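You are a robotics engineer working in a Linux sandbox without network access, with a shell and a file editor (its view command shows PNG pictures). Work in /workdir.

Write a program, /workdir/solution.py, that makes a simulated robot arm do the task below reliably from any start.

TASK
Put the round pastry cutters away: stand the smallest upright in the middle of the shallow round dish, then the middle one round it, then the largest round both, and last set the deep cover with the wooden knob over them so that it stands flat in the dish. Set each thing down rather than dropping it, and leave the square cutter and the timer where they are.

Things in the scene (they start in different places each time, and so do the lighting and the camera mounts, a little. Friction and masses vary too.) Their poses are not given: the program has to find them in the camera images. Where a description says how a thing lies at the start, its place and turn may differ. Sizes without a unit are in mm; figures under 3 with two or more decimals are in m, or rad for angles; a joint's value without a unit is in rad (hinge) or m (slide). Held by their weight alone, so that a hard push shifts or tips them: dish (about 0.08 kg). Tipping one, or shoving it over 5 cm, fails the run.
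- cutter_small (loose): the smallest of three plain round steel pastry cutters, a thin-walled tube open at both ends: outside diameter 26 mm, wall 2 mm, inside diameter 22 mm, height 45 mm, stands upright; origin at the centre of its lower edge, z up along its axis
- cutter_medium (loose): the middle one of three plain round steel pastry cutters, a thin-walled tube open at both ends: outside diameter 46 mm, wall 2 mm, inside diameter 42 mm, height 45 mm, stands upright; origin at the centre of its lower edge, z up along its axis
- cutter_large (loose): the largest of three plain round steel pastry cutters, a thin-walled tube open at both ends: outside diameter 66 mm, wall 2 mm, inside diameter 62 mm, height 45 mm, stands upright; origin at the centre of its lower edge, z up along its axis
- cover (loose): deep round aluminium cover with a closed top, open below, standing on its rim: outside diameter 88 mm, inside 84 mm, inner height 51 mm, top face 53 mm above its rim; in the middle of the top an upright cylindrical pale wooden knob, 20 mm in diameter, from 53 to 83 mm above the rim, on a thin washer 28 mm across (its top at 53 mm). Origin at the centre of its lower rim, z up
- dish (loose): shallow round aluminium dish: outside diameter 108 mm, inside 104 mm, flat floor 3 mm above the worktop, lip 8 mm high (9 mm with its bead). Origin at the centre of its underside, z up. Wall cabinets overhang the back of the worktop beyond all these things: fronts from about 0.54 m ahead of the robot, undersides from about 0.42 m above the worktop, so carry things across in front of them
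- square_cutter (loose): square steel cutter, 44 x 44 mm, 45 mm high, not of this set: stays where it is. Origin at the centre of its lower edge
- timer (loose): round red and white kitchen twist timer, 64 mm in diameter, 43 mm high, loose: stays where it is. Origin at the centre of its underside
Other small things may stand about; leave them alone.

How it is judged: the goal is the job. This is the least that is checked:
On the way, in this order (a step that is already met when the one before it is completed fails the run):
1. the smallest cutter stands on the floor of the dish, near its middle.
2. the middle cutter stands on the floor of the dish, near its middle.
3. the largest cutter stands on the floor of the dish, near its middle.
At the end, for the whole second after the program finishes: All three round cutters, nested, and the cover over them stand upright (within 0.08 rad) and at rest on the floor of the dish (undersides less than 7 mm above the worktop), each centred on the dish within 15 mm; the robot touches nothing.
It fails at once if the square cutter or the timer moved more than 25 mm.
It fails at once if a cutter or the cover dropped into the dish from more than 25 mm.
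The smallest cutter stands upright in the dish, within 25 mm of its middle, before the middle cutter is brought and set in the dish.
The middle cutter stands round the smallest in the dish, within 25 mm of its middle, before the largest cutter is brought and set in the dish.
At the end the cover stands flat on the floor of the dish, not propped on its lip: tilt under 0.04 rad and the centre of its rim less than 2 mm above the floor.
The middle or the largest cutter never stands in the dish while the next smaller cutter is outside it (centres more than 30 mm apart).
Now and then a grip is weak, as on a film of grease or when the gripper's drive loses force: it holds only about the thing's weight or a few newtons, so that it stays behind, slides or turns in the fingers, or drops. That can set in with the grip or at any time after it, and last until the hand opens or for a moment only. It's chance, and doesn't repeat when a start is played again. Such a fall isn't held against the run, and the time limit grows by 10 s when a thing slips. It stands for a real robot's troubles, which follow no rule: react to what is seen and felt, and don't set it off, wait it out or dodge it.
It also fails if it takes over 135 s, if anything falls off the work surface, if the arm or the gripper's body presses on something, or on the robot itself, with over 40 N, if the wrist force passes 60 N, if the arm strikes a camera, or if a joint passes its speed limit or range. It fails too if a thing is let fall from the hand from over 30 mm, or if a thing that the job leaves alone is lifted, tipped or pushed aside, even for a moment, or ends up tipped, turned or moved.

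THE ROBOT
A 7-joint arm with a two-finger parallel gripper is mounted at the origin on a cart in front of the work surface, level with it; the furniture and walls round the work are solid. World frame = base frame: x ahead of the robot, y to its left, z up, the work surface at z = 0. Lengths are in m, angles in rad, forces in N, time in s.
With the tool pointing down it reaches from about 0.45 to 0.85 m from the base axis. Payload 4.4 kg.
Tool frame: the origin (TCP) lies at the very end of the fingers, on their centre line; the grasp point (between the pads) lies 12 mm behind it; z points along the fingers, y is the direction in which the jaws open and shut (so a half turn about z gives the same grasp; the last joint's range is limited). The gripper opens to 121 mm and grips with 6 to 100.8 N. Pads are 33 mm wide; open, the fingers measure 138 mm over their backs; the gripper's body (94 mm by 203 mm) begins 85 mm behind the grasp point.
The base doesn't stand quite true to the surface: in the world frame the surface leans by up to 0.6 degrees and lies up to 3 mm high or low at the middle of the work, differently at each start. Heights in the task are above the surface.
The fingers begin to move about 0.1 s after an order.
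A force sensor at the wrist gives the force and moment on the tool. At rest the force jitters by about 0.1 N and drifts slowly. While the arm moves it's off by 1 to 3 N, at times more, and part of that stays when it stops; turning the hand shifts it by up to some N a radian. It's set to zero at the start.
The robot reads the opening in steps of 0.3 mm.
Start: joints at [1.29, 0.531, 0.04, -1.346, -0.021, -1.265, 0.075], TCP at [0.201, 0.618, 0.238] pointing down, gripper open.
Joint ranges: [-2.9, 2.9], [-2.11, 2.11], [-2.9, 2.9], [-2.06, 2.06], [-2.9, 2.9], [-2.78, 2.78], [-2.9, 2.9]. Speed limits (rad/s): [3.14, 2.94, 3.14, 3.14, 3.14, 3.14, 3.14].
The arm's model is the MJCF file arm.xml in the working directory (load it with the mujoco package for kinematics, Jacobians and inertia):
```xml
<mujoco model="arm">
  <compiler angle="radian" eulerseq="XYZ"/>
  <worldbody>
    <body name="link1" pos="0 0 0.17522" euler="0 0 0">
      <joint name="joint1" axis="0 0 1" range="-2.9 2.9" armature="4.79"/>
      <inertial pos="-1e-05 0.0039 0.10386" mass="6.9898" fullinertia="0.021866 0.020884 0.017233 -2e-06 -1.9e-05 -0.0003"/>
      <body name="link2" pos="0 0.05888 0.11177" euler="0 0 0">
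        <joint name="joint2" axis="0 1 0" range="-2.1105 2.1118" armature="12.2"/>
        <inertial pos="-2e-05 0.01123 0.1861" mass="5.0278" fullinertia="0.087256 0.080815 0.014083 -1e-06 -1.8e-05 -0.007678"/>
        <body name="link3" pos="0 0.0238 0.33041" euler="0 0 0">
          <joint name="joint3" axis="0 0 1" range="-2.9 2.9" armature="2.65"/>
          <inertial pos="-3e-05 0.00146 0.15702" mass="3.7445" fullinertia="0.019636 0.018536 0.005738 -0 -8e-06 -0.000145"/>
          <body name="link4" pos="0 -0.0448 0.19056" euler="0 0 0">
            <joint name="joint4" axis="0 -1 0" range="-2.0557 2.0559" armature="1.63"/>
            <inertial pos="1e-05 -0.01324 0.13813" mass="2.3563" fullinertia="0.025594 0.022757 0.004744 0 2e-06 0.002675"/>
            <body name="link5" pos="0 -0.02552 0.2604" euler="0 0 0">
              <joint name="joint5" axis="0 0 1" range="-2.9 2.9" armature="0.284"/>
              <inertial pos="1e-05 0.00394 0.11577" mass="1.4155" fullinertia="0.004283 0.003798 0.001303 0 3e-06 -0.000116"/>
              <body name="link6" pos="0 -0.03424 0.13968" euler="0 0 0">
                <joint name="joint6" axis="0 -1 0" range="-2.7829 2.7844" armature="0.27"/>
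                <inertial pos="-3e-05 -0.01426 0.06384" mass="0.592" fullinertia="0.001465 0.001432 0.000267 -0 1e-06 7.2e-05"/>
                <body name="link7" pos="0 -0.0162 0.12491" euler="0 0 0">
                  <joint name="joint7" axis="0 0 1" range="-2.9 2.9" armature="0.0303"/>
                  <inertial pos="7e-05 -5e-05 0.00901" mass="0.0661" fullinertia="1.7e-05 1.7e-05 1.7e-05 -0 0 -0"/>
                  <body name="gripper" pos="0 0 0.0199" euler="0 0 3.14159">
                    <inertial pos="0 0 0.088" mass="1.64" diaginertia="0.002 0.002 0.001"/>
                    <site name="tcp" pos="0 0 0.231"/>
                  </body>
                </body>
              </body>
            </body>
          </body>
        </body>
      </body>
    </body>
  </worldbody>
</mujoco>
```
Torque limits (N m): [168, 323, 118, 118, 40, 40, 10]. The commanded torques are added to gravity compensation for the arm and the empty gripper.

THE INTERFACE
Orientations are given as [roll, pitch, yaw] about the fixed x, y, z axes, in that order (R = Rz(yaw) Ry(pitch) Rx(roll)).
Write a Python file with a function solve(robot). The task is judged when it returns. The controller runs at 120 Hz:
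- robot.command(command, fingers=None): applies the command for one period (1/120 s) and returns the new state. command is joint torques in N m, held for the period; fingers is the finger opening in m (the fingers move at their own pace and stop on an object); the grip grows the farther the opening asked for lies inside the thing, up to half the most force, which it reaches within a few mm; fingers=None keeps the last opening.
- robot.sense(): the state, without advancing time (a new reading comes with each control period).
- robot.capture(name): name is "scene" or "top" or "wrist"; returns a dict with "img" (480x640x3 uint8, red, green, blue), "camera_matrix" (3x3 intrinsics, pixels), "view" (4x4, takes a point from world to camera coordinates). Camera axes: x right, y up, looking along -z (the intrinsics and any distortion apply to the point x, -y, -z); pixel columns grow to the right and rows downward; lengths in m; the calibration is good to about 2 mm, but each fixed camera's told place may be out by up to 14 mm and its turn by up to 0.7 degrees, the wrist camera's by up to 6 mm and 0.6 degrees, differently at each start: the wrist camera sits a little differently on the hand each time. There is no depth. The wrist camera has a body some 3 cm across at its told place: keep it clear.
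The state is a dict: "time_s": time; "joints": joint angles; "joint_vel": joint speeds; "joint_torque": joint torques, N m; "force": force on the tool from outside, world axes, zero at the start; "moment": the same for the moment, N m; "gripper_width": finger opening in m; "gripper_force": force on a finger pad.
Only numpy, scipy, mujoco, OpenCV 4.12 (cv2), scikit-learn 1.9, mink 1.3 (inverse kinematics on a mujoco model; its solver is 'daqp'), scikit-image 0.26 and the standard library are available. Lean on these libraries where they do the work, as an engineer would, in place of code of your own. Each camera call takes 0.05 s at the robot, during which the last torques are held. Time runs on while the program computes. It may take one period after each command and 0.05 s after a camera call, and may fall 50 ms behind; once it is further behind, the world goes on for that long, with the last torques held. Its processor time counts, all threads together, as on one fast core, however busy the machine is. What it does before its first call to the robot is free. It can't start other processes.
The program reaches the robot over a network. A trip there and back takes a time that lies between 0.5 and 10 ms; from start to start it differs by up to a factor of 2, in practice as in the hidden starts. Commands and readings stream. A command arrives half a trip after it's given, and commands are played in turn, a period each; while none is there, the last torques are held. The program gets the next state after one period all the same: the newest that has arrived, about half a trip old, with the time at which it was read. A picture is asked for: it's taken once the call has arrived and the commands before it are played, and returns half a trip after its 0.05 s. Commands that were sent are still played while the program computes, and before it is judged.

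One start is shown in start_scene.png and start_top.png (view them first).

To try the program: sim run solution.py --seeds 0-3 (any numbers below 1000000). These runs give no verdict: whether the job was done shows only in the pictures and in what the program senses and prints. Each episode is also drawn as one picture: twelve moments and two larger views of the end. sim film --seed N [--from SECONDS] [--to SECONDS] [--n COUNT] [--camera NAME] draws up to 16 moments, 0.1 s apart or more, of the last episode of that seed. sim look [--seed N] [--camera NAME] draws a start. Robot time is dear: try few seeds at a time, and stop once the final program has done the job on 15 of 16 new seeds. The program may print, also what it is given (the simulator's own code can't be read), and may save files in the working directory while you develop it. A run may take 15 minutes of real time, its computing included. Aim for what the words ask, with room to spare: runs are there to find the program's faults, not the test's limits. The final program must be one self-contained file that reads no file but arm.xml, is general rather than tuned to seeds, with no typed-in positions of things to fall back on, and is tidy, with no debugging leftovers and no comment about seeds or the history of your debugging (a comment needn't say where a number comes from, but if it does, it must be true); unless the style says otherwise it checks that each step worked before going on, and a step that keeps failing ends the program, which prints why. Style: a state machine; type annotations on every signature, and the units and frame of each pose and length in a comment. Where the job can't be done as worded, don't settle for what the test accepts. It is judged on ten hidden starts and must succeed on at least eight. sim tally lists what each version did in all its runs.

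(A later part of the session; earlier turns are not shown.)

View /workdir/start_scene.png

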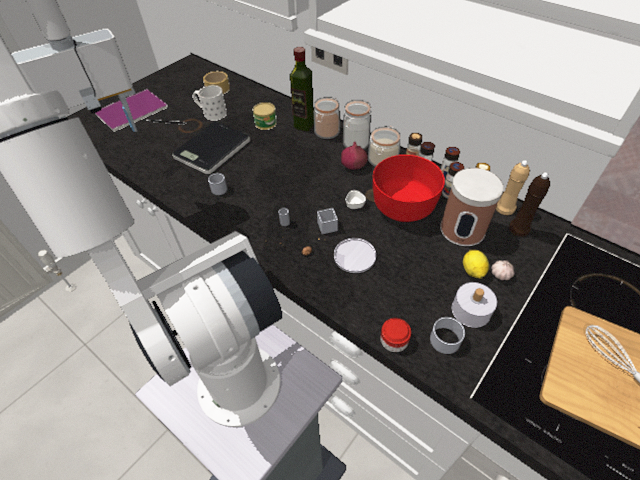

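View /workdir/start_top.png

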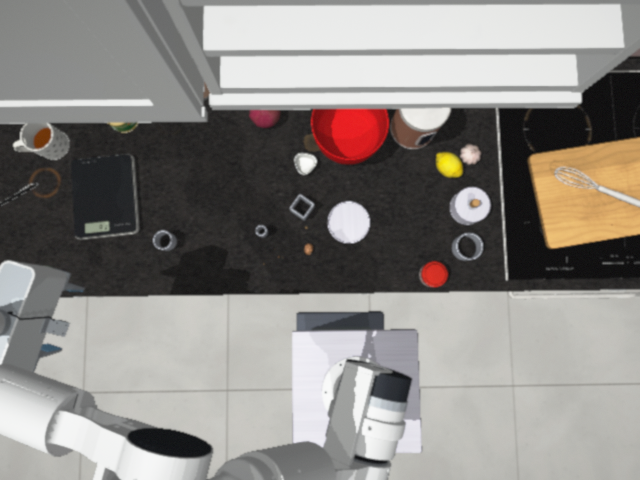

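```bash
cd /workdir; python - <<'E'
exec(open('ed.py').read())
# ---- outlines: side lines, explicit grid steps, lying poses
rep('''    GRID_STEP = np.array([0.0016, 0.0016, 0.004, 0.08, 0.08])  # m, m, m, rad, rad
''','''    FINE = (0.0016, 0.0016, 0.004, 0.08, 0.08)  # m, m, m, rad, rad: the usual steps of a search
''')
rep('''                    points.append(np.stack([radius * cos, radius * sin, zero + z], axis=1))
                    arcs.append(np.stack([-sin, cos, zero], axis=1) * 2 * np.pi * radius / count)
                    shown.append(shows | face_shows)
        return origins[:, None] + np.vstack(points) @ frames, np.vstack(arcs) @ frames, np.hstack(shown)
''','''                    points.append(np.stack([radius * cos, radius * sin, zero + z], axis=1) @ frames)
                    arcs.append(np.stack([-sin, cos, zero], axis=1) * 2 * np.pi * radius / count @ frames)
                    shown.append(shows | face_shows)
            heights = np.linspace(bottom, top, count // 4 + 1)[1::2]  # m, own frame: samples of the wall's two sides
            grazing = np.arccos(np.minimum(outer / eye_x, 1))
            for sign in (-1, 1):
                wall = np.broadcast_arrays(outer * np.cos(grazing), sign * outer * np.sin(grazing), heights)
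                points.append(np.stack(wall, axis=-1) @ frames)
                arcs.append(np.tile((top - bottom) / len(heights) * UP, (len(heights), 1)) @ frames)
                shown.append(np.repeat(eye_x > outer, len(heights), axis=1))
        return origins[:, None] + np.hstack(points), np.hstack(arcs), np.hstack(shown)
''')
between('    def fit(self','\n\n# ----','''    def fit(self, thing: Thing, origin: Array, span: Search, frame: Array = LEVEL, steps: Search = FINE) -> Sighting:
        """Best pose of the thing near origin (m, world) with its axis near the z of frame, a rotation to the world.

        A grid of the steps covers span either way about the thing's middle; its best poses are then refined.
        """
        middle = origin + thing.height / 2 * frame[:, 2]

        def poses(shifts: Array) -> tuple[Array, Array]:
            """Origins (m, world) and axes for rows of shifts within span."""
            axes = Rotation.from_euler("xy", shifts[:, [4, 3]] * [-1, 1]).apply(UP) @ frame.T
            return middle + shifts[:, :3] @ frame.T - thing.height / 2 * axes, axes

        coarseness = steps[0] / self.FINE[0]
        ticks = [np.arange(-(reach // step), reach // step + 1) * step for reach, step in zip(span, steps)]
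        grid = np.stack(np.meshgrid(*ticks), axis=-1).reshape(-1, 5)
        rough = np.concatenate([self._match(thing, *poses(part), 16, 2.0 * coarseness)
                                for part in np.array_split(grid, len(grid) // 400 + 1)])
        rng = np.random.default_rng(0)
        starts = np.resize(grid[np.argsort(-rough)[:12]], (48, 5))
        starts[12:] += rng.uniform(-0.6, 0.6, (36, 5)) * steps
        best = differential_evolution(lambda shifts: -self._match(thing, *poses(shifts.T), 40, 1.2),
                                      [(-reach, reach) for reach in span], init=starts, tol=0.002, polish=False,
                                      maxiter=round(20 * coarseness**2), mutation=(0.3, 0.8), recombination=0.9,
                                      vectorized=True, updating="deferred", rng=rng)
        origins, axes = poses(best.x[None])
        return Sighting(origins[0], axes[0], -float(best.fun))

    def locate(self, thing: Thing, place: Array, reach: float) -> Sighting:
        """Best pose within reach (m) of a place on the worktop (m, world): level, or else lying, propped or perched."""
        level = self.fit(thing, place, (reach, reach, 0.0105, 0, 0))
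        if level.score > SURE:
            return level
        fallen = [self.fit(thing, level.origin, (0.007, 0.007, 0.0125, 0.33, 0.33))]
        if thing is not COVER:
            fallen.append(self.fit(thing, place + [-thing.height / 2, 0, thing.radius + 0.002],
                                   (reach, 0.008, reach, 1.7, 0.15), ON_ITS_SIDE, (0.003, 0.009, 0.003, 0.16, 0.16)))
        if max(seen.score for seen in fallen) < SURE:
            fallen.append(self.fit(thing, place + 0.028 * UP, (reach, reach, 0.03, 0.65, 0.65),
                                   steps=(0.0042, 0.0042, 0.0104, 0.21, 0.21)))
        best = max(fallen, key=lambda seen: seen.score)
        return best if best.score > max(level.score + 0.12, FOUND + 0.07) else level
''')
rep('''Array = np.ndarray
''','''Array = np.ndarray
Search = tuple[float, float, float, float, float]  # along a frame's x, y, z (m); leans towards its x and y (rad)
''')
rep('''def project(''','''FOUND = 0.55  # the least score of a sighting that is believed
SURE = 0.72  # a score that ends the search for a better pose
LEVEL = np.eye(3)  # rotation to the world of a thing that stands
ON_ITS_SIDE = np.roll(LEVEL, 1, axis=0)  # the same for one that lies along world x; its y is up


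def project(''')
rep('\n\n\nFOUND','\n\nFOUND')
rep('''FOUND = 0.55  # the least score of a sighting that is believed
CENTRED''','CENTRED')
rep('''thing: Thing, ruled_out: Array | None = None) -> Array:
        """Likeliest place of the upright thing, away from a place already ruled out (both m, world x and y)."""''','''thing: Thing) -> Array:
        """Likeliest place (m, world x and y) of the upright thing: where a circle of its size stands out all round."""''')
rep('''        if ruled_out is not None:
            inside &= np.linalg.norm(self.grid - ruled_out, axis=2) > 0.03
''','')
s=s[:s.index('# --------------------------------------------------------------------- the job')]
s+='''# --------------------------------------------------------------------- the job

HOVER_Z = 0.115  # m, world: height of the TCP for looking and for travelling empty
VIEW_OPENING = 0.1  # m: keeps the fingers out of the wrist camera's way
CABINET_FRONT = 0.54  # m, world x: what stands behind this line may be tall
CENTRED = 0.0045  # m: the farthest from the dish's middle that a thing is left
FIRM = 20.0  # N on a pad: less than this is a weak grip
MAX_TRIES = 6  # per thing
YAWS = np.arange(-2.0, 2.01, 0.1)  # rad, the headings tried
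TILTS = np.arange(-0.3, 0.41, 0.025)  # rad, the tilts tried in ordinary work
STEEP_GRIP, STEEP_SET = 0.65, 0.8  # rad: tilts, to opposite sides, for taking up a lying cutter and standing it
BODY_UNDERSIDE = np.array([[x, y, z] for x in (-0.047, 0.047) for y in np.linspace(-0.1, 0.1, 7)
                           for z in (-0.097, -0.14)])  # m, tool frame: points of the gripper's body


class State(Enum):
    """The steps of the job; Job has a method of the same name for each but the last."""

    SURVEY = auto()
    CALIBRATE = auto()
    APPROACH = auto()
    GRASP = auto()
    LIFT = auto()
    CARRY = auto()
    LOWER = auto()
    RELEASE = auto()
    INSPECT = auto()
    SET_ASIDE = auto()
    SEARCH = auto()
    DONE = auto()


def hand_poses(x: Array, y: Array, z: Array, yaw: Array, tilt: Array) -> Array:
    """Rows of hand poses from their parts, which broadcast against each other."""
    return np.stack(np.broadcast_arrays(x, y, z, yaw, tilt), axis=-1).reshape(-1, 5)


def tool_points(poses: Array, points: Array) -> Array:
    """Where points (m, tool frame) are at each of the hand poses (m, world), as [pose, point, 3]."""
    return poses[:, None, :3] + points @ np.swapaxes(hand_rotation(poses), 1, 2)


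class Job:
    """The state machine. Each state's method does one step, checks it and names the next state."""

    def __init__(self, robot: Any) -> None:
        self.arm = Arm(robot)
        self.park = self.arm.pose  # hand pose out of the top camera's way
        self.camera_offset = np.zeros(3)  # m, tool frame: the wrist camera's true place less its told one
        self.top_offset = np.zeros(2)  # m, world x and y: to be added to places seen from the top camera
        self.origin: dict[Thing, Array] = {}  # m, world: where each thing last stood
        self.axis = dict.fromkeys(ORDER, UP)  # world: and where its top pointed
        self.clutter = np.zeros((0, 2))  # m, world x and y: points covered by everything else
        self.nested = 0  # how many of ORDER are in place
        self.tries = dict.fromkeys(ORDER, 0)
        self.held_origin = np.zeros(3)  # m, tool frame: origin of the thing in the hand
        self.held_tilt = 0.0  # rad: the hand's tilt at which that thing is upright
        self.jams = 0  # descents with this grip that ended above the dish's floor

    def run(self) -> None:
        """Step through the states until the job is done."""
        state = State.SURVEY
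        while state is not State.DONE:
            state = getattr(self, state.name.lower())()

    @property
    def thing(self) -> Thing:
        """The thing to be put away next."""
        return ORDER[self.nested]

    @property
    def lying(self) -> bool:
        """Whether that thing was last seen on its side."""
        return self.axis[self.thing][2] < 0.4

    @property
    def middle(self) -> Array:
        """The middle of that thing's body, m, world."""
        return self.origin[self.thing] + self.thing.height / 2 * self.axis[self.thing]

    @property
    def worktop_z(self) -> float:
        """Height of the worktop under the dish, m, world."""
        return float(self.origin[DISH][2])

    @property
    def floor(self) -> Array:
        """The middle of the dish's floor, m, world."""
        return self.origin[DISH] + DISH_FLOOR * UP

    def say(self, text: str) -> None:
        """Print a line of progress."""
        print(f"{self.arm.state['time_s']:6.1f} s  {text}")

    # -- sensing

    def look(self) -> CloseUp:
        """A wrist picture from where the hand is."""
        shot = self.arm.capture("wrist")
        return CloseUp(shot, self.arm.tool(), self.arm.state["gripper_width"], self.camera_offset)

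    def track_dish(self, picture: CloseUp) -> bool:
        """Update the dish's place in x and y, if the picture shows enough of it."""
        seen = picture.fit(DISH, self.origin[DISH], (0.03, 0.03, 0.001, 0, 0))
        if seen.score > FOUND:
            self.origin[DISH] = np.array([*seen.origin[:2], self.worktop_z])
        return seen.score > FOUND

    def note(self, seen: Sighting) -> None:
        """Record where the thing is."""
        thing, origin, axis = self.thing, seen.origin, seen.axis
        in_dish = np.linalg.norm((origin - self.floor)[:2]) < DISH.radius - thing.radius
        if in_dish and seen.lean < 0.03 and origin[2] < self.floor[2] + 0.012:
            origin = np.array([*origin[:2], self.floor[2]])  # glare in the dish spoils the height that is seen
        elif axis[2] < 0.4:  # its ends look alike; one that topples does so top first, the way it was going
            top_way = self.axis[thing] if self.lying else self.floor - self.origin[thing]
            if axis @ top_way < 0:
                origin, axis = origin + thing.height * axis, -axis
        self.origin[thing], self.axis[thing] = origin, axis

    def spot(self, place: Array, reach: float) -> bool:
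        """Look for the thing within reach (m) of a place (m, world x and y) under the hand, and record it."""
        seen = self.look().locate(self.thing, np.array([*place, self.worktop_z]), reach)
        if seen.score > FOUND:
            self.note(seen)
        return seen.score > FOUND

    def lost(self) -> bool:
        """Whether the fingers have closed past the thing that they should hold."""
        return self.arm.state["gripper_width"] < self.thing.grip_width - 0.005

    def weak(self) -> bool:
        """Whether the pads press too lightly, or on nothing."""
        return self.arm.state["gripper_force"] < FIRM

    def check_hold(self, picture: CloseUp) -> bool:
        """Measure how the thing sits in the fingers. False if it isn't seen there."""
        if self.lost():
            return False
        tcp, rotation = picture.tcp, picture.tool_rotation
        frame = rotation @ hand_rotation(np.array([0, 0, 0, 0, self.held_tilt])).T  # z: the thing's axis
        expected = tcp + rotation @ self.held_origin
        seen = picture.fit(self.thing, expected, (0.0035, 0.0035, 0.0041, 0.05, 0), frame)
        if seen.score < SURE or np.linalg.norm(seen.origin - expected) > 0.004:
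            moved = picture.fit(self.thing, expected - 0.012 * UP, (0.015, 0.002, 0.021, 0.65, 0), frame)
            seen = moved if moved.score > seen.score + 0.04 else seen
        if seen.score < FOUND - 0.1:
            return False
        axis = seen.axis @ rotation
        self.held_origin = (seen.origin - tcp) @ rotation * [1, 0, 1]  # the jaws centre it in y
        self.held_tilt = float(np.arctan2(axis[0], -axis[2]))
        return True

    def hang(self, tilt: float) -> float:
        """How far (m) the lowest point of the thing in the hand is below the TCP at a tilt (rad)."""
        origin_z = (hand_rotation(np.array([0, 0, 0, 0, tilt])) @ self.held_origin)[2]
        lean = self.held_tilt - tilt
        return self.thing.radius * abs(np.sin(lean)) - min(0.0, self.thing.height * np.cos(lean)) - origin_z

    def bottom_z(self) -> float:
        """Height of the lowest point of the thing in the hand, m, world."""
        return self.arm.tool()[0][2] - self.hang(self.arm.pose[4])

    # -- planning

    def clearance(self, points: Array, above: float = 0.0) -> Array:
        """Level distance (m) from points (m, world) to any other thing taller than above (m over the worktop)."""
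        heights = np.where(self.clutter[:, 0] > CABINET_FRONT, 0.09, 0.05)  # m, generously
        gaps = cKDTree(self.clutter[heights > above]).query(points[..., :2], distance_upper_bound=0.2)[0]
        for other, origin in self.origin.items():
            for radius, _, _, top in other.tubes:
                if other is not self.thing and top + DISH_FLOOR > above:
                    gaps = np.minimum(gaps, np.linalg.norm(points[..., :2] - origin[:2], axis=-1) - radius)
        return gaps

    def strain(self, poses: Array) -> Array:
        """Cost of hand poses: for going beyond the arm's room, and for bringing the gripper's body down on things."""
        cost = 300 * overreach(poses)
        body = tool_points(poses, BODY_UNDERSIDE)
        for height in (0.04, 0.052, 0.08):  # m over the worktop
            low = body[..., 2] < self.worktop_z + height + 0.012
            intrusion = np.zeros(low.shape)
            intrusion[low] = np.maximum(0.025 - self.clearance(body[low], height), 0)
            cost += 300 * intrusion.max(axis=1)
        return cost

    def crowding(self, poses: Array) -> Array:
        """Cost of hand poses for bringing the open fingers near other things."""
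        back = self.thing.grip_width / 2 + 0.02  # m, from the TCP to the back of an open finger
        fingers = tool_points(poses, np.array([[x, y, -0.015] for x in (-0.017, 0, 0.017) for y in (-back, back)]))
        return 100 * np.maximum(0.015 - self.clearance(fingers, 0.02).min(axis=1), 0)

    def tilt_to_upright(self, poses: Array) -> tuple[Array, Array]:
        """For grips at hand poses: the tilt that would then hold the thing upright, and its lean across the jaws (rad)."""
        axis = self.axis[self.thing]
        level = complex(*axis[:2]) * np.exp(-1j * poses[..., 3])
        return poses[..., 4] + np.arctan2(level.real, axis[2]), np.abs(np.arcsin(level.imag))

    def plan_grasp(self) -> Array:
        """The hand pose that grips the thing with room to spare, at a tilt that suits the next step too."""
        thing = self.thing
        if self.lying:
            poses = hand_poses(*self.middle, YAWS, np.array([*TILTS, -STEEP_GRIP, STEEP_GRIP])[:, None])
            upright, askew = self.tilt_to_upright(poses)
            pad_corner = 0.0165 * np.abs(np.sin(poses[:, 4]))  # m below the TCP
            poses[:, 2] += np.maximum(0.004 + pad_corner - thing.radius, -0.012)
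            cost = np.where(np.abs(upright) < STEEP_SET + 0.2, -3.0, 2 * np.abs(poses[:, 4]))
        else:
            poses = hand_poses(*(self.origin[thing] + thing.grip_height * self.axis[thing]), YAWS, TILTS[:, None])
            upright, askew = self.tilt_to_upright(poses)
            poses[:, 2] += 0.012 * np.abs(upright)  # a tilted pad's corner hangs lower
            at_dish = hand_poses(*(self.floor + thing.grip_height * UP), YAWS, TILTS[:, None])
            per_tilt = (100 * overreach(at_dish) + 0.15 * np.abs(at_dish[:, 3])).reshape(len(TILTS), -1).min(axis=1)
            cost = np.interp(upright, TILTS, per_tilt) + 2 * np.abs(upright) + 3 * np.maximum(-upright, 0)
        if thing is not COVER:
            cost += self.crowding(poses)
        return poses[np.argmin(cost + self.strain(poses) + 8 * askew + 0.15 * np.abs(poses[:, 3]))]

    def plan_nesting(self) -> Array | None:
        """The hand pose that stands the thing upright in the dish, or None if this grip doesn't allow it."""
        aim = self.floor
        if self.nested:  # share the play between the dish and the cutter to go round
            aim = aim + 0.4 * (self.origin[ORDER[self.nested - 1]] - aim) * [1, 1, 0]
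        poses = hand_poses(0, 0, 0, YAWS, np.clip(self.held_tilt, TILTS[0], TILTS[-1]))
        poses[:, :3] = aim - tool_points(poses, self.held_origin[None])[:, 0]
        cost = np.maximum(self.strain(poses) - 2, 0) + 0.15 * np.abs(YAWS - self.arm.pose[3]) + 0.05 * np.abs(YAWS)
        best = poses[cost.argmin()]
        return best if overreach(best) < 0.012 and abs(best[4] - self.held_tilt) < 0.03 else None

    def plan_aside(self) -> Array:
        """The hand pose that stands the thing on free worktop, or lays it where a steep grip can take it."""
        side = np.sign(self.held_tilt)
        lay = abs(self.held_tilt) > STEEP_SET + 0.25
        tilt = np.clip(self.held_tilt - lay * side * np.pi / 2, -STEEP_SET, STEEP_SET)
        x, y, yaw = np.meshgrid(np.arange(0.34, 0.5, 0.025), np.arange(-0.3, 0.5, 0.025), YAWS[::2])
        poses = hand_poses(x, y, self.worktop_z + self.hang(tilt), yaw, tilt)
        cost = (self.strain(poses) + self.crowding(poses) + 0.3 * np.abs(poses[:, 3] - self.arm.pose[3])
                + 200 * np.maximum(self.thing.radius + 0.04 - self.clearance(poses), 0)
                + 2 * np.linalg.norm(poses[:, :2] - self.arm.pose[:2], axis=1))
        if lay:
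            return poses[np.argmin(cost + self.strain(hand_poses(x, y, self.worktop_z + 0.014, yaw, -side * STEEP_GRIP)))]
        return poses[np.argmin(cost + 200 * overreach(poses * [1, 1, 1, 0, 0]))]  # and in reach for the next grip

    def plan_view(self, place: Array, yaws: Array = YAWS) -> Array:
        """A hand pose with one of the yaws (rad) for looking down on place (m, world x and y)."""
        poses = hand_poses(min(place[0], CABINET_FRONT), place[1], HOVER_Z, yaws, TILTS[:, None])
        return poses[np.argmin(300 * overreach(poses) + 0.15 * np.abs(poses[:, 3]) + 2 * np.abs(poses[:, 4]))]

    def carry_height(self, goal: Array) -> float:
        """Height of the TCP (m, world) on the way to a hand pose: clear even if the thing slides in the grip."""
        route = hand_path(self.arm.pose, goal)(np.linspace(0, 1, 100))
        sweep = self.thing.radius + 0.035  # m either side of the route, with the fingers and a margin
        clears = next(height for height in (0.012, 0.05, 0.057, 0.09) if self.clearance(route, height).min() > sweep)
        hang = max(self.hang(tilt) for tilt in route[::11, 4])
        return max(self.worktop_z + clears + SLIDE + hang, self.arm.pose[2])

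    # -- moves shared by states

    def hover(self, pose: Array) -> None:
        """Travel empty to a hand pose, or as near as is safe, the fingers opened out of the camera's way."""
        z = max(HOVER_Z, pose[2])
        if self.arm.pose[2] < z - 0.001:
            self.arm.move_to_height(z)
        self.arm.fingers = VIEW_OPENING
        self.arm.move(np.array([min(pose[0], CABINET_FRONT), pose[1], z, *pose[3:]]))
        self.arm.set_fingers(VIEW_OPENING)

    def carry_to(self, goal: Array) -> bool:
        """Carry the thing up and over to above a hand pose, stopping if the grip weakens. False if it is lost."""
        arm = self.arm
        for _ in range(MAX_TRIES):
            z = self.carry_height(goal)
            alarm = self.lost if self.weak() else self.weak
            if arm.move_to_height(z, 0.2, alarm) and arm.move(np.array([*goal[:2], z, *goal[3:]]), 0.25, alarm):
                return not self.lost()
            self.say(f"the grip on the {self.thing.name} weakened on the way")
            self.check_hold(self.look())
            if self.lost():
                return False
        raise Failure(f"the grip on the {self.thing.name} keeps weakening")

    def lower_onto(self, z: float) -> bool:
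        """Lower the thing in the hand until it bears on a surface near height z (m, world). True on contact."""
        contact_z = z + self.hang(self.arm.pose[4])
        return self.arm.descend(contact_z + 0.004, contact_z - 0.008, self.lost)

    def let_go(self) -> None:
        """Open the fingers a little and rise clear."""
        self.arm.set_fingers(self.thing.grip_width + 0.014)
        self.arm.move_to_height(max(HOVER_Z, self.arm.pose[2] + 0.035))

    def recheck_nest(self) -> State:
        """Have the cutter that was put in last inspected again, as something may have knocked it."""
        if not self.nested:
            return State.APPROACH
        self.nested -= 1
        self.hover(self.plan_view(self.floor))
        return State.INSPECT

    # -- states

    def survey(self) -> State:
        """Find every thing roughly in the top picture."""
        overview = Overview(self.arm.capture("top"))
        self.clutter = overview.occupied()
        for thing in (*ORDER, DISH):
            place = overview.find(thing)
            self.origin[thing] = np.array([*place, 0.0])
            self.clutter = self.clutter[np.linalg.norm(self.clutter - place, axis=1) > thing.radius + 0.018]
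        return State.CALIBRATE

    def calibrate(self) -> State:
        """Look at the dish from two headings: the difference tells where the wrist camera really sits."""
        rough, rows, origins = self.origin[DISH], [], []
        for yaw in (0.8, -0.7):
            self.hover(self.plan_view(rough, np.array([yaw])))
            picture = self.look()
            seen = picture.fit(DISH, rough, (0.04, 0.04, 0.0125, 0, 0))
            if seen.score < FOUND:
                raise Failure("the wrist camera doesn't show the dish where the top camera did")
            rows.append(np.hstack([np.eye(2), -picture.tool_rotation[:2, :2]]))
            origins.append(seen.origin)
        *place, along, across = np.linalg.solve(np.vstack(rows), np.ravel(np.array(origins)[:, :2]))
        self.camera_offset = np.array([along, across, 0.0])
        if np.linalg.norm(self.camera_offset) > 0.015:
            raise Failure("the two views of the dish disagree")
        self.top_offset = place - rough[:2]
        self.clutter += self.top_offset
        z = np.mean(origins, axis=0)[2] + picture.tool_rotation[2] @ self.camera_offset
        self.origin = {thing: np.array([*(origin[:2] + self.top_offset), z]) for thing, origin in self.origin.items()}
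        return State.APPROACH

    def approach(self) -> State:
        """Hover over the thing and measure where it is."""
        self.tries[self.thing] += 1
        if self.tries[self.thing] > MAX_TRIES:
            raise Failure(f"the {self.thing.name} isn't in place after {MAX_TRIES} tries")
        self.hover(self.plan_view(self.middle) if self.lying else self.plan_grasp() + [0, 0, 0.04, 0, 0])
        return State.GRASP if self.spot(self.middle[:2], 0.028) else State.SEARCH

    def grasp(self) -> State:
        """Bring the fingers down on either side of the thing and close them."""
        arm, thing = self.arm, self.thing
        grip = self.plan_grasp()
        upright, askew = self.tilt_to_upright(grip)
        if overreach(grip) > 0.025 or askew > 0.6:
            raise Failure(f"the {thing.name} can't be reached as it lies")
        arm.fingers = thing.grip_width + 0.018 + 0.05 * askew
        arm.move(np.array([*grip[:2], max(HOVER_Z - 0.005, grip[2] + 0.04), *grip[3:]]))
        arm.move_to_height(grip[2] + 0.035 + thing.radius * np.linalg.norm(self.axis[thing][:2]))
        if arm.descend(grip[2] + (0.008 if self.lying else 0.002), grip[2]):
            if arm.pose[2] > grip[2] + 0.012:
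                self.say(f"the fingers met something on the way down to the {thing.name}")
                arm.move_to_height(max(HOVER_Z, arm.pose[2] + 0.02))
                return State.APPROACH
            arm.move_to_height(arm.pose[2] + 0.002)
        arm.set_fingers(thing.grip_width - 0.012)
        if abs(arm.state["gripper_width"] - thing.grip_width) > 0.004 or self.weak():
            self.say(f"the fingers didn't close firmly on the {thing.name}")
            self.let_go()
            return State.APPROACH
        tcp, rotation = arm.tool()
        self.held_origin = (self.origin[thing] - tcp) @ rotation * [1, 0, 1]
        self.held_tilt, self.jams = float(upright), 0
        return State.LIFT

    def lift(self) -> State:
        """Raise the thing a little and see that it comes along; if not, put it back and grip it afresh."""
        arm, grip_z, stood_z, tilt = self.arm, self.arm.pose[2], self.bottom_z(), self.held_tilt
        arm.move_to_height(grip_z + 0.012, 0.04)
        if (self.check_hold(self.look()) and not self.weak()
                and self.bottom_z() > stood_z + 0.006 and abs(self.held_tilt - tilt) < 0.15):
            self.axis[self.thing] = UP
            return State.CARRY
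        self.say(f"the grip on the {self.thing.name} failed as it was lifted")
        arm.descend(grip_z + 0.012, grip_z, self.lost)
        self.let_go()
        return State.APPROACH

    def carry(self) -> State:
        """Take the thing to above the dish."""
        goal = self.plan_nesting()
        if goal is None:
            return State.SET_ASIDE
        return State.LOWER if self.carry_to(goal) else State.SEARCH

    def lower(self) -> State:
        """Line the thing up as it now sits in the fingers and lower it until it bears on the dish's floor."""
        arm, thing = self.arm, self.thing
        picture = self.look()
        if not self.check_hold(picture):
            return State.SEARCH if self.lost() else State.SET_ASIDE
        if thing is not COVER:
            self.track_dish(picture)
        goal = self.plan_nesting()
        if goal is None or self.jams > 1:
            return State.SET_ASIDE
        goal[2] += 0.012 + (LARGE.height if self.nested else DISH.height)  # just clear of what it could meet
        if np.abs(goal[3:] - arm.pose[3:]).max() > 0.05 or np.abs(goal[:2] - arm.pose[:2]).max() > 0.006:
            arm.move(np.array([*goal[:2], max(arm.pose[2], goal[2] + 0.012), *goal[3:]]), 0.1, self.lost)
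        touched = arm.move(goal, 0.15, self.lost) and self.lower_onto(self.floor[2])
        if not touched or abs(self.bottom_z() - self.floor[2]) > 0.0035:
            self.check_hold(self.look())
        if self.lost():
            return State.SEARCH
        if self.bottom_z() - self.floor[2] < 0.0035:
            return State.RELEASE
        self.say(f"the {thing.name} stopped above the dish's floor")
        self.jams += 1
        return State.LOWER if arm.move_to_height(goal[2] + 0.015, 0.1, self.lost) else State.SEARCH

    def release(self) -> State:
        """Let go of the thing in the dish."""
        self.let_go()
        self.arm.set_fingers(VIEW_OPENING)
        return State.INSPECT

    def inspect(self) -> State:
        """See that the thing stands upright on the floor of the dish, in its middle."""
        thing, picture = self.thing, self.look()
        if thing is not COVER and not self.track_dish(picture):  # the cover hides most of the dish
            raise Failure("the dish has been pushed out of place")
        seen = picture.fit(thing, self.floor, (0.015, 0.015, 0.0045, 0, 0))
        if thing is COVER:  # only the cover is wide enough to stand near the middle and still be propped on the lip
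            seen = picture.fit(thing, seen.origin, (0.005, 0.005, 0.0041, 0.1, 0.1))
        if seen.score < FOUND:
            return State.SEARCH
        self.note(seen)
        off_centre = np.linalg.norm((seen.origin - self.floor)[:2])
        self.say(f"the {thing.name} stands {1000 * off_centre:.1f} mm from the middle of the dish")
        if off_centre < CENTRED and seen.lean < 0.04:
            self.nested += 1
        return State.DONE if self.nested == len(ORDER) else State.APPROACH

    def set_aside(self) -> State:
        """Put the thing down on a free part of the worktop, upright if the grip allows, to grip it afresh."""
        thing = self.thing
        self.say(f"setting the {thing.name} aside to grip it afresh")
        if not self.carry_to(self.plan_aside()):
            return State.SEARCH
        self.check_hold(self.look())
        self.lower_onto(self.worktop_z - 0.002)
        if self.lost():
            return State.SEARCH
        tcp, rotation = self.arm.tool()
        axis = rotation @ [np.sin(self.held_tilt), 0, -np.cos(self.held_tilt)]
        self.origin[thing], self.axis[thing] = tcp + rotation @ self.held_origin, UP if axis[2] > 0.8 else axis
        self.let_go()
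        return self.recheck_nest() if self.jams else State.APPROACH

    def search(self) -> State:
        """Find a thing that has fallen or strayed: first under the hand, then from the top camera."""
        thing, place = self.thing, self.arm.pose[:2]
        self.say(f"looking for the {thing.name}")
        self.tries[thing] += 1
        self.hover(self.plan_view(place) + [0, 0, 0.03, 0, 0])
        if not self.spot(place, 0.06):
            self.arm.move(self.park)
            strays = Overview(self.arm.capture("top")).occupied() + self.top_offset
            strays = strays[self.clearance(strays) > 0.015]
            crowd = cKDTree(strays).query_ball_point(strays, thing.radius + 0.01, return_length=True)
            place = strays[crowd.argmax()] if crowd.max(initial=0) > 60 else self.floor[:2]
            self.hover(self.plan_view(place) + [0, 0, 0.03, 0, 0])
            if not self.spot(place, 0.05):
                raise Failure(f"the {thing.name} can't be found")
        from_middle = np.linalg.norm((self.middle - self.floor)[:2])
        level = self.axis[thing][2] > 0.999 and self.origin[thing][2] < self.floor[2] + 0.01
        if level and from_middle < CENTRED and self.tries[thing] <= MAX_TRIES:
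            return State.INSPECT
        beside_dish = DISH.radius + thing.radius - 0.01 < from_middle < 0.15
        return self.recheck_nest() if beside_dish else State.APPROACH


def solve(robot: Any) -> None:
    """Put the cutters away, or print why that can't be done."""
    cv2.setNumThreads(1)
    job = Job(robot)
    try:
        job.run()
        job.say("done")
    except Failure as reason:
        job.say(f"stopped: {reason}")
    job.arm.hold(0.2)
'''
rep('''    """Rotation from the tool frame to the world for a hand pose."""
    return Rotation.from_euler("xyz", [np.pi, -pose[4], pose[3]]).as_matrix()''','''    """Rotation from the tool frame to the world, for one hand pose or rows of them."""
    return Rotation.from_euler("xyz", pose[..., [4, 4, 3]] * [0, -1, 1] + [np.pi, 0, 0]).as_matrix()''')
save()
E
cat > ev4.py <<'E'
from ev import *
def job(a):
    fn,t=a
    log,caps=pickle.load(open(glob.glob('data/r_*%s.pkl'%fn)[0],'rb'));c=min(caps,key=lambda c:abs(c['st']['time_s']-t));C=cu(c)
    t0=time.time();s=C.locate(SMALL,np.r_[C.tcp[:2],-.002],.06)
    P,_,sh=C._outline(SMALL,s.origin[None],s.axis[None],40);u=(P[sh]-C.eye)@(C.intrinsics@C.to_camera).T;u=u[:,:2]/u[:,2:]
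    im=cv2.resize(c['img'][90:372,160:490,::-1],None,fx=2,fy=2)
    for q in u:cv2.circle(im,(int((q[0]+.5)*2),int((q[1]+.5)*2)),1,(0,0,255),-1)
    print(fn,s,time.time()-t0);return im
o=[job(a) for a in [('7267',14.4),('7319',19.1),('7093',15.4),('10696',23.1),('46741',13.1),('47879',19.4)]]
cv2.imwrite('m.png',np.vstack([np.hstack(o[:3]),np.hstack(o[3:])]))
E
python ev4.py;OMP_NUM_THREADS=1 python ev.py | awk '{print $2,$3,$4,$6,$8,"|",$(NF-4),$(NF-3),$(NF-1)}' | paste - - - 
```

View /workdir/m.png

```text
7267 Sighting(origin=array([0.44, 0.28, 0.01]), axis=array([-0.12,  0.99,  0.05]), score=0.7979791123377801) 2.640631914138794
7319 Sighting(origin=array([0.37, 0.16, 0.02]), axis=array([0.67, 0.74, 0.  ]), score=0.8348904073171304) 2.426314353942871
7093 Sighting(origin=array([ 0.4 , -0.12,  0.01]), axis=array([0.2 , 0.98, 0.07]), score=0.8547568021514016) 2.3483006954193115
10696 Sighting(origin=array([0.4 , 0.17, 0.01]), axis=array([0.69, 0.72, 0.01]), score=0.8200328341102794) 2.4156274795532227
46741 Sighting(origin=array([0.43, 0.44, 0.01]), axis=array([0.95, 0.31, 0.03]), score=0.785562536688532) 2.4458940029144287
47879 Sighting(origin=array([0.38, 0.42, 0.01]), axis=array([0., 0., 1.]), score=0.3887241329198939) 6.6518943309783936
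7.5 smal n1 0.85 0.00 | midd 0.22 0.00	20.8 smal n3 0.72 0.00 | midd 0.42 0.00	22.6 midd n1 0.88 0.00 | larg 0.32 0.00
32.4 midd n3 0.79 0.00 | larg 0.49 0.00	34.2 larg n1 0.90 0.00 | cove 0.08 0.00	45.0 larg n3 0.74 0.00 | cove 0.26 0.00
47.3 cove n1 0.87 0.00 | smal 0.39 0.00	58.6 cove n3 0.72 0.00 | smal 0.62 1.56	8.7 smal n1 0.81 0.00 | midd 0.18 0.00
19.5 smal n3 0.76 0.00 | midd 0.66 1.45	21.6 midd n1 0.89 0.00 | larg 0.27 0.00	33.0 midd n3 0.61 0.00 | larg 0.53 0.00
36.5 larg n1 0.86 0.00 | cove 0.12 0.00	49.8 larg n3 0.67 0.00 | cove 0.27 0.00	51.1 cove n1 0.80 0.00 | smal 0.64 1.72
61.0 cove n3 0.84 0.00 | smal 0.31 0.00	6.6 smal n1 0.89 0.00 | midd 0.22 0.00	17.5 smal n3 0.73 0.00 | midd 0.43 0.00
19.0 midd n1 0.91 0.00 | larg 0.30 0.00	29.1 midd n3 0.68 0.00 | larg 0.52 0.00	30.6 larg n1 0.87 0.00 | cove 0.15 0.00
40.4 larg n3 0.64 0.00 | cove 0.25 0.00	44.6 cove n1 0.83 0.00 | smal 0.42 0.00	57.0 cove n3 0.83 0.00 | smal 0.40 0.00
6.6 smal n1 0.90 0.00 | midd 0.21 0.00	16.8 smal n3 0.87 0.00 | midd 0.34 0.00	19.5 midd n1 0.92 0.00 | larg 0.28 0.00
32.0 midd n3 0.79 0.00 | larg 0.48 0.00	33.2 larg n1 0.88 0.00 | cove 0.09 0.00	43.0 larg n3 0.73 0.00 | cove 0.26 0.00
45.0 cove n1 0.89 0.00 | smal 0.34 0.00	56.5 cove n3 0.67 0.00 | smal 0.39 0.00	10.1 smal n1 0.88 0.00 | midd 0.24 0.00
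23.1 smal n3 0.91 0.00 | midd 0.29 0.00	25.8 midd n1 0.83 0.00 | larg 0.25 0.00	38.8 midd n3 0.89 0.00 | larg 0.43 0.00
40.3 larg n1 0.93 0.00 | cove 0.08 0.00	50.7 larg n3 0.88 0.00 | cove 0.32 0.00	52.1 cove n1 0.88 0.00 | smal 0.27 0.00
62.5 cove n3 0.86 0.00 | smal 0.27 0.00	5.7 smal n1 0.85 0.00 | midd 0.22 0.00	15.3 smal n3 0.87 0.00 | midd 0.31 0.00
18.1 midd n1 0.88 0.00 | larg 0.29 0.00	32.1 midd n3 0.81 0.00 | larg 0.42 0.00	34.3 larg n1 0.87 0.00 | cove 0.10 0.00
46.5 larg n3 0.80 0.00 | cove 0.27 0.00	47.7 cove n1 0.83 0.00 | smal 0.25 0.00	56.9 cove n3 0.78 0.00 | smal 0.28 0.00
9.4 smal n1 0.91 0.00 | midd 0.91 0.00	19.1 smal n3 0.75 0.00 | midd 0.42 0.00	20.6 midd n1 0.92 0.00 | larg 0.28 0.00
30.5 midd n3 0.75 0.00 | larg 0.52 0.00	32.4 larg n1 0.93 0.00 | cove 0.09 0.00	43.8 larg n3 0.74 0.00 | cove 0.29 0.00
45.3 cove n1 0.86 0.00 | smal 0.37 0.00	54.9 cove n3 0.81 0.00 | smal 0.64 1.56	5.5 smal n1 0.89 0.00 | midd 0.20 0.00
15.1 smal n3 0.74 0.00 | midd 0.44 0.00	18.3 midd n1 0.91 0.00 | larg 0.23 0.00	31.1 midd n3 0.70 0.00 | larg 0.48 0.00
34.7 larg n1 0.82 0.00 | cove 0.10 0.00	47.6 larg n3 0.66 0.00 | cove 0.26 0.00	48.3 larg n1 0.66 0.00 | cove 0.27 0.00
57.4 larg n3 0.65 0.00 | cove 0.27 0.00	58.1 larg n1 0.65 0.00 | cove 0.26 0.00	5.9 smal n1 0.88 0.00 | midd 0.21 0.00
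13.1 smal n3 0.66 1.56 | midd 0.42 0.00	21.8 smal n3 0.28 0.00 | midd 0.32 0.00	6.4 smal n1 0.89 0.00 | midd 0.21 0.00
11.6 smal n1 0.91 0.00 | midd 0.22 0.00	19.4 smal n3 0.63 1.58 | midd 0.44 0.00	28.2 smal n3 0.23 0.00 | midd 0.20 0.00
8.0 smal n1 0.80 0.00 | midd 0.16 0.00	18.2 smal n2 0.87 0.00 | midd 0.39 0.00	19.9 midd n1 0.90 0.00 | larg 0.26 0.00
29.6 midd n2 0.83 0.00 | larg 0.47 0.00	31.1 larg n1 0.86 0.00 | cove 0.13 0.00	38.6 larg n1 0.80 0.00 | cove 0.22 0.00
39.7 larg n1 0.75 0.00 | cove 0.19 0.00	55.6 midd n2 0.80 0.00 | larg 0.42 0.00	56.3 midd n1 0.82 0.00 | larg 0.44 0.00
73.4 smal n2 0.88 0.00 | midd 0.64 1.55	74.0 smal n1 0.88 0.00 | midd 0.38 0.00	83.2 smal n2 0.87 0.00 | midd 0.36 0.00
84.8 midd n1 0.89 0.00 | larg 0.27 0.00	95.3 midd n2 0.85 0.00 | larg 0.45 0.00	96.6 larg n1 0.90 0.00 | cove 0.09 0.00
106.2 larg n2 0.71 0.00 | cove 0.28 0.00	109.7 cove n1 0.87 0.00 | smal 0.40 0.00	121.5 cove n2 0.84 0.00 | smal 0.42 0.00
8.2 smal n1 0.89 0.00 | midd 0.22 0.00	15.4 smal n3 0.64 1.55 | midd 0.35 0.00	6.7 smal n1 0.90 0.00 | midd 0.73 1.50
14.4 smal n3 0.31 0.00 | midd 0.32 0.00	11.1 smal n1 0.79 0.00 | midd 0.22 0.00	19.1 smal n3 0.31 0.00 | midd 0.22 0.00
8.1 smal n1 0.85 0.00 | midd 0.21 0.00	15.3 smal n1 0.85 0.00 | midd 0.21 0.00	23.1 smal n3 0.82 1.60 | midd 0.66 1.60
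```

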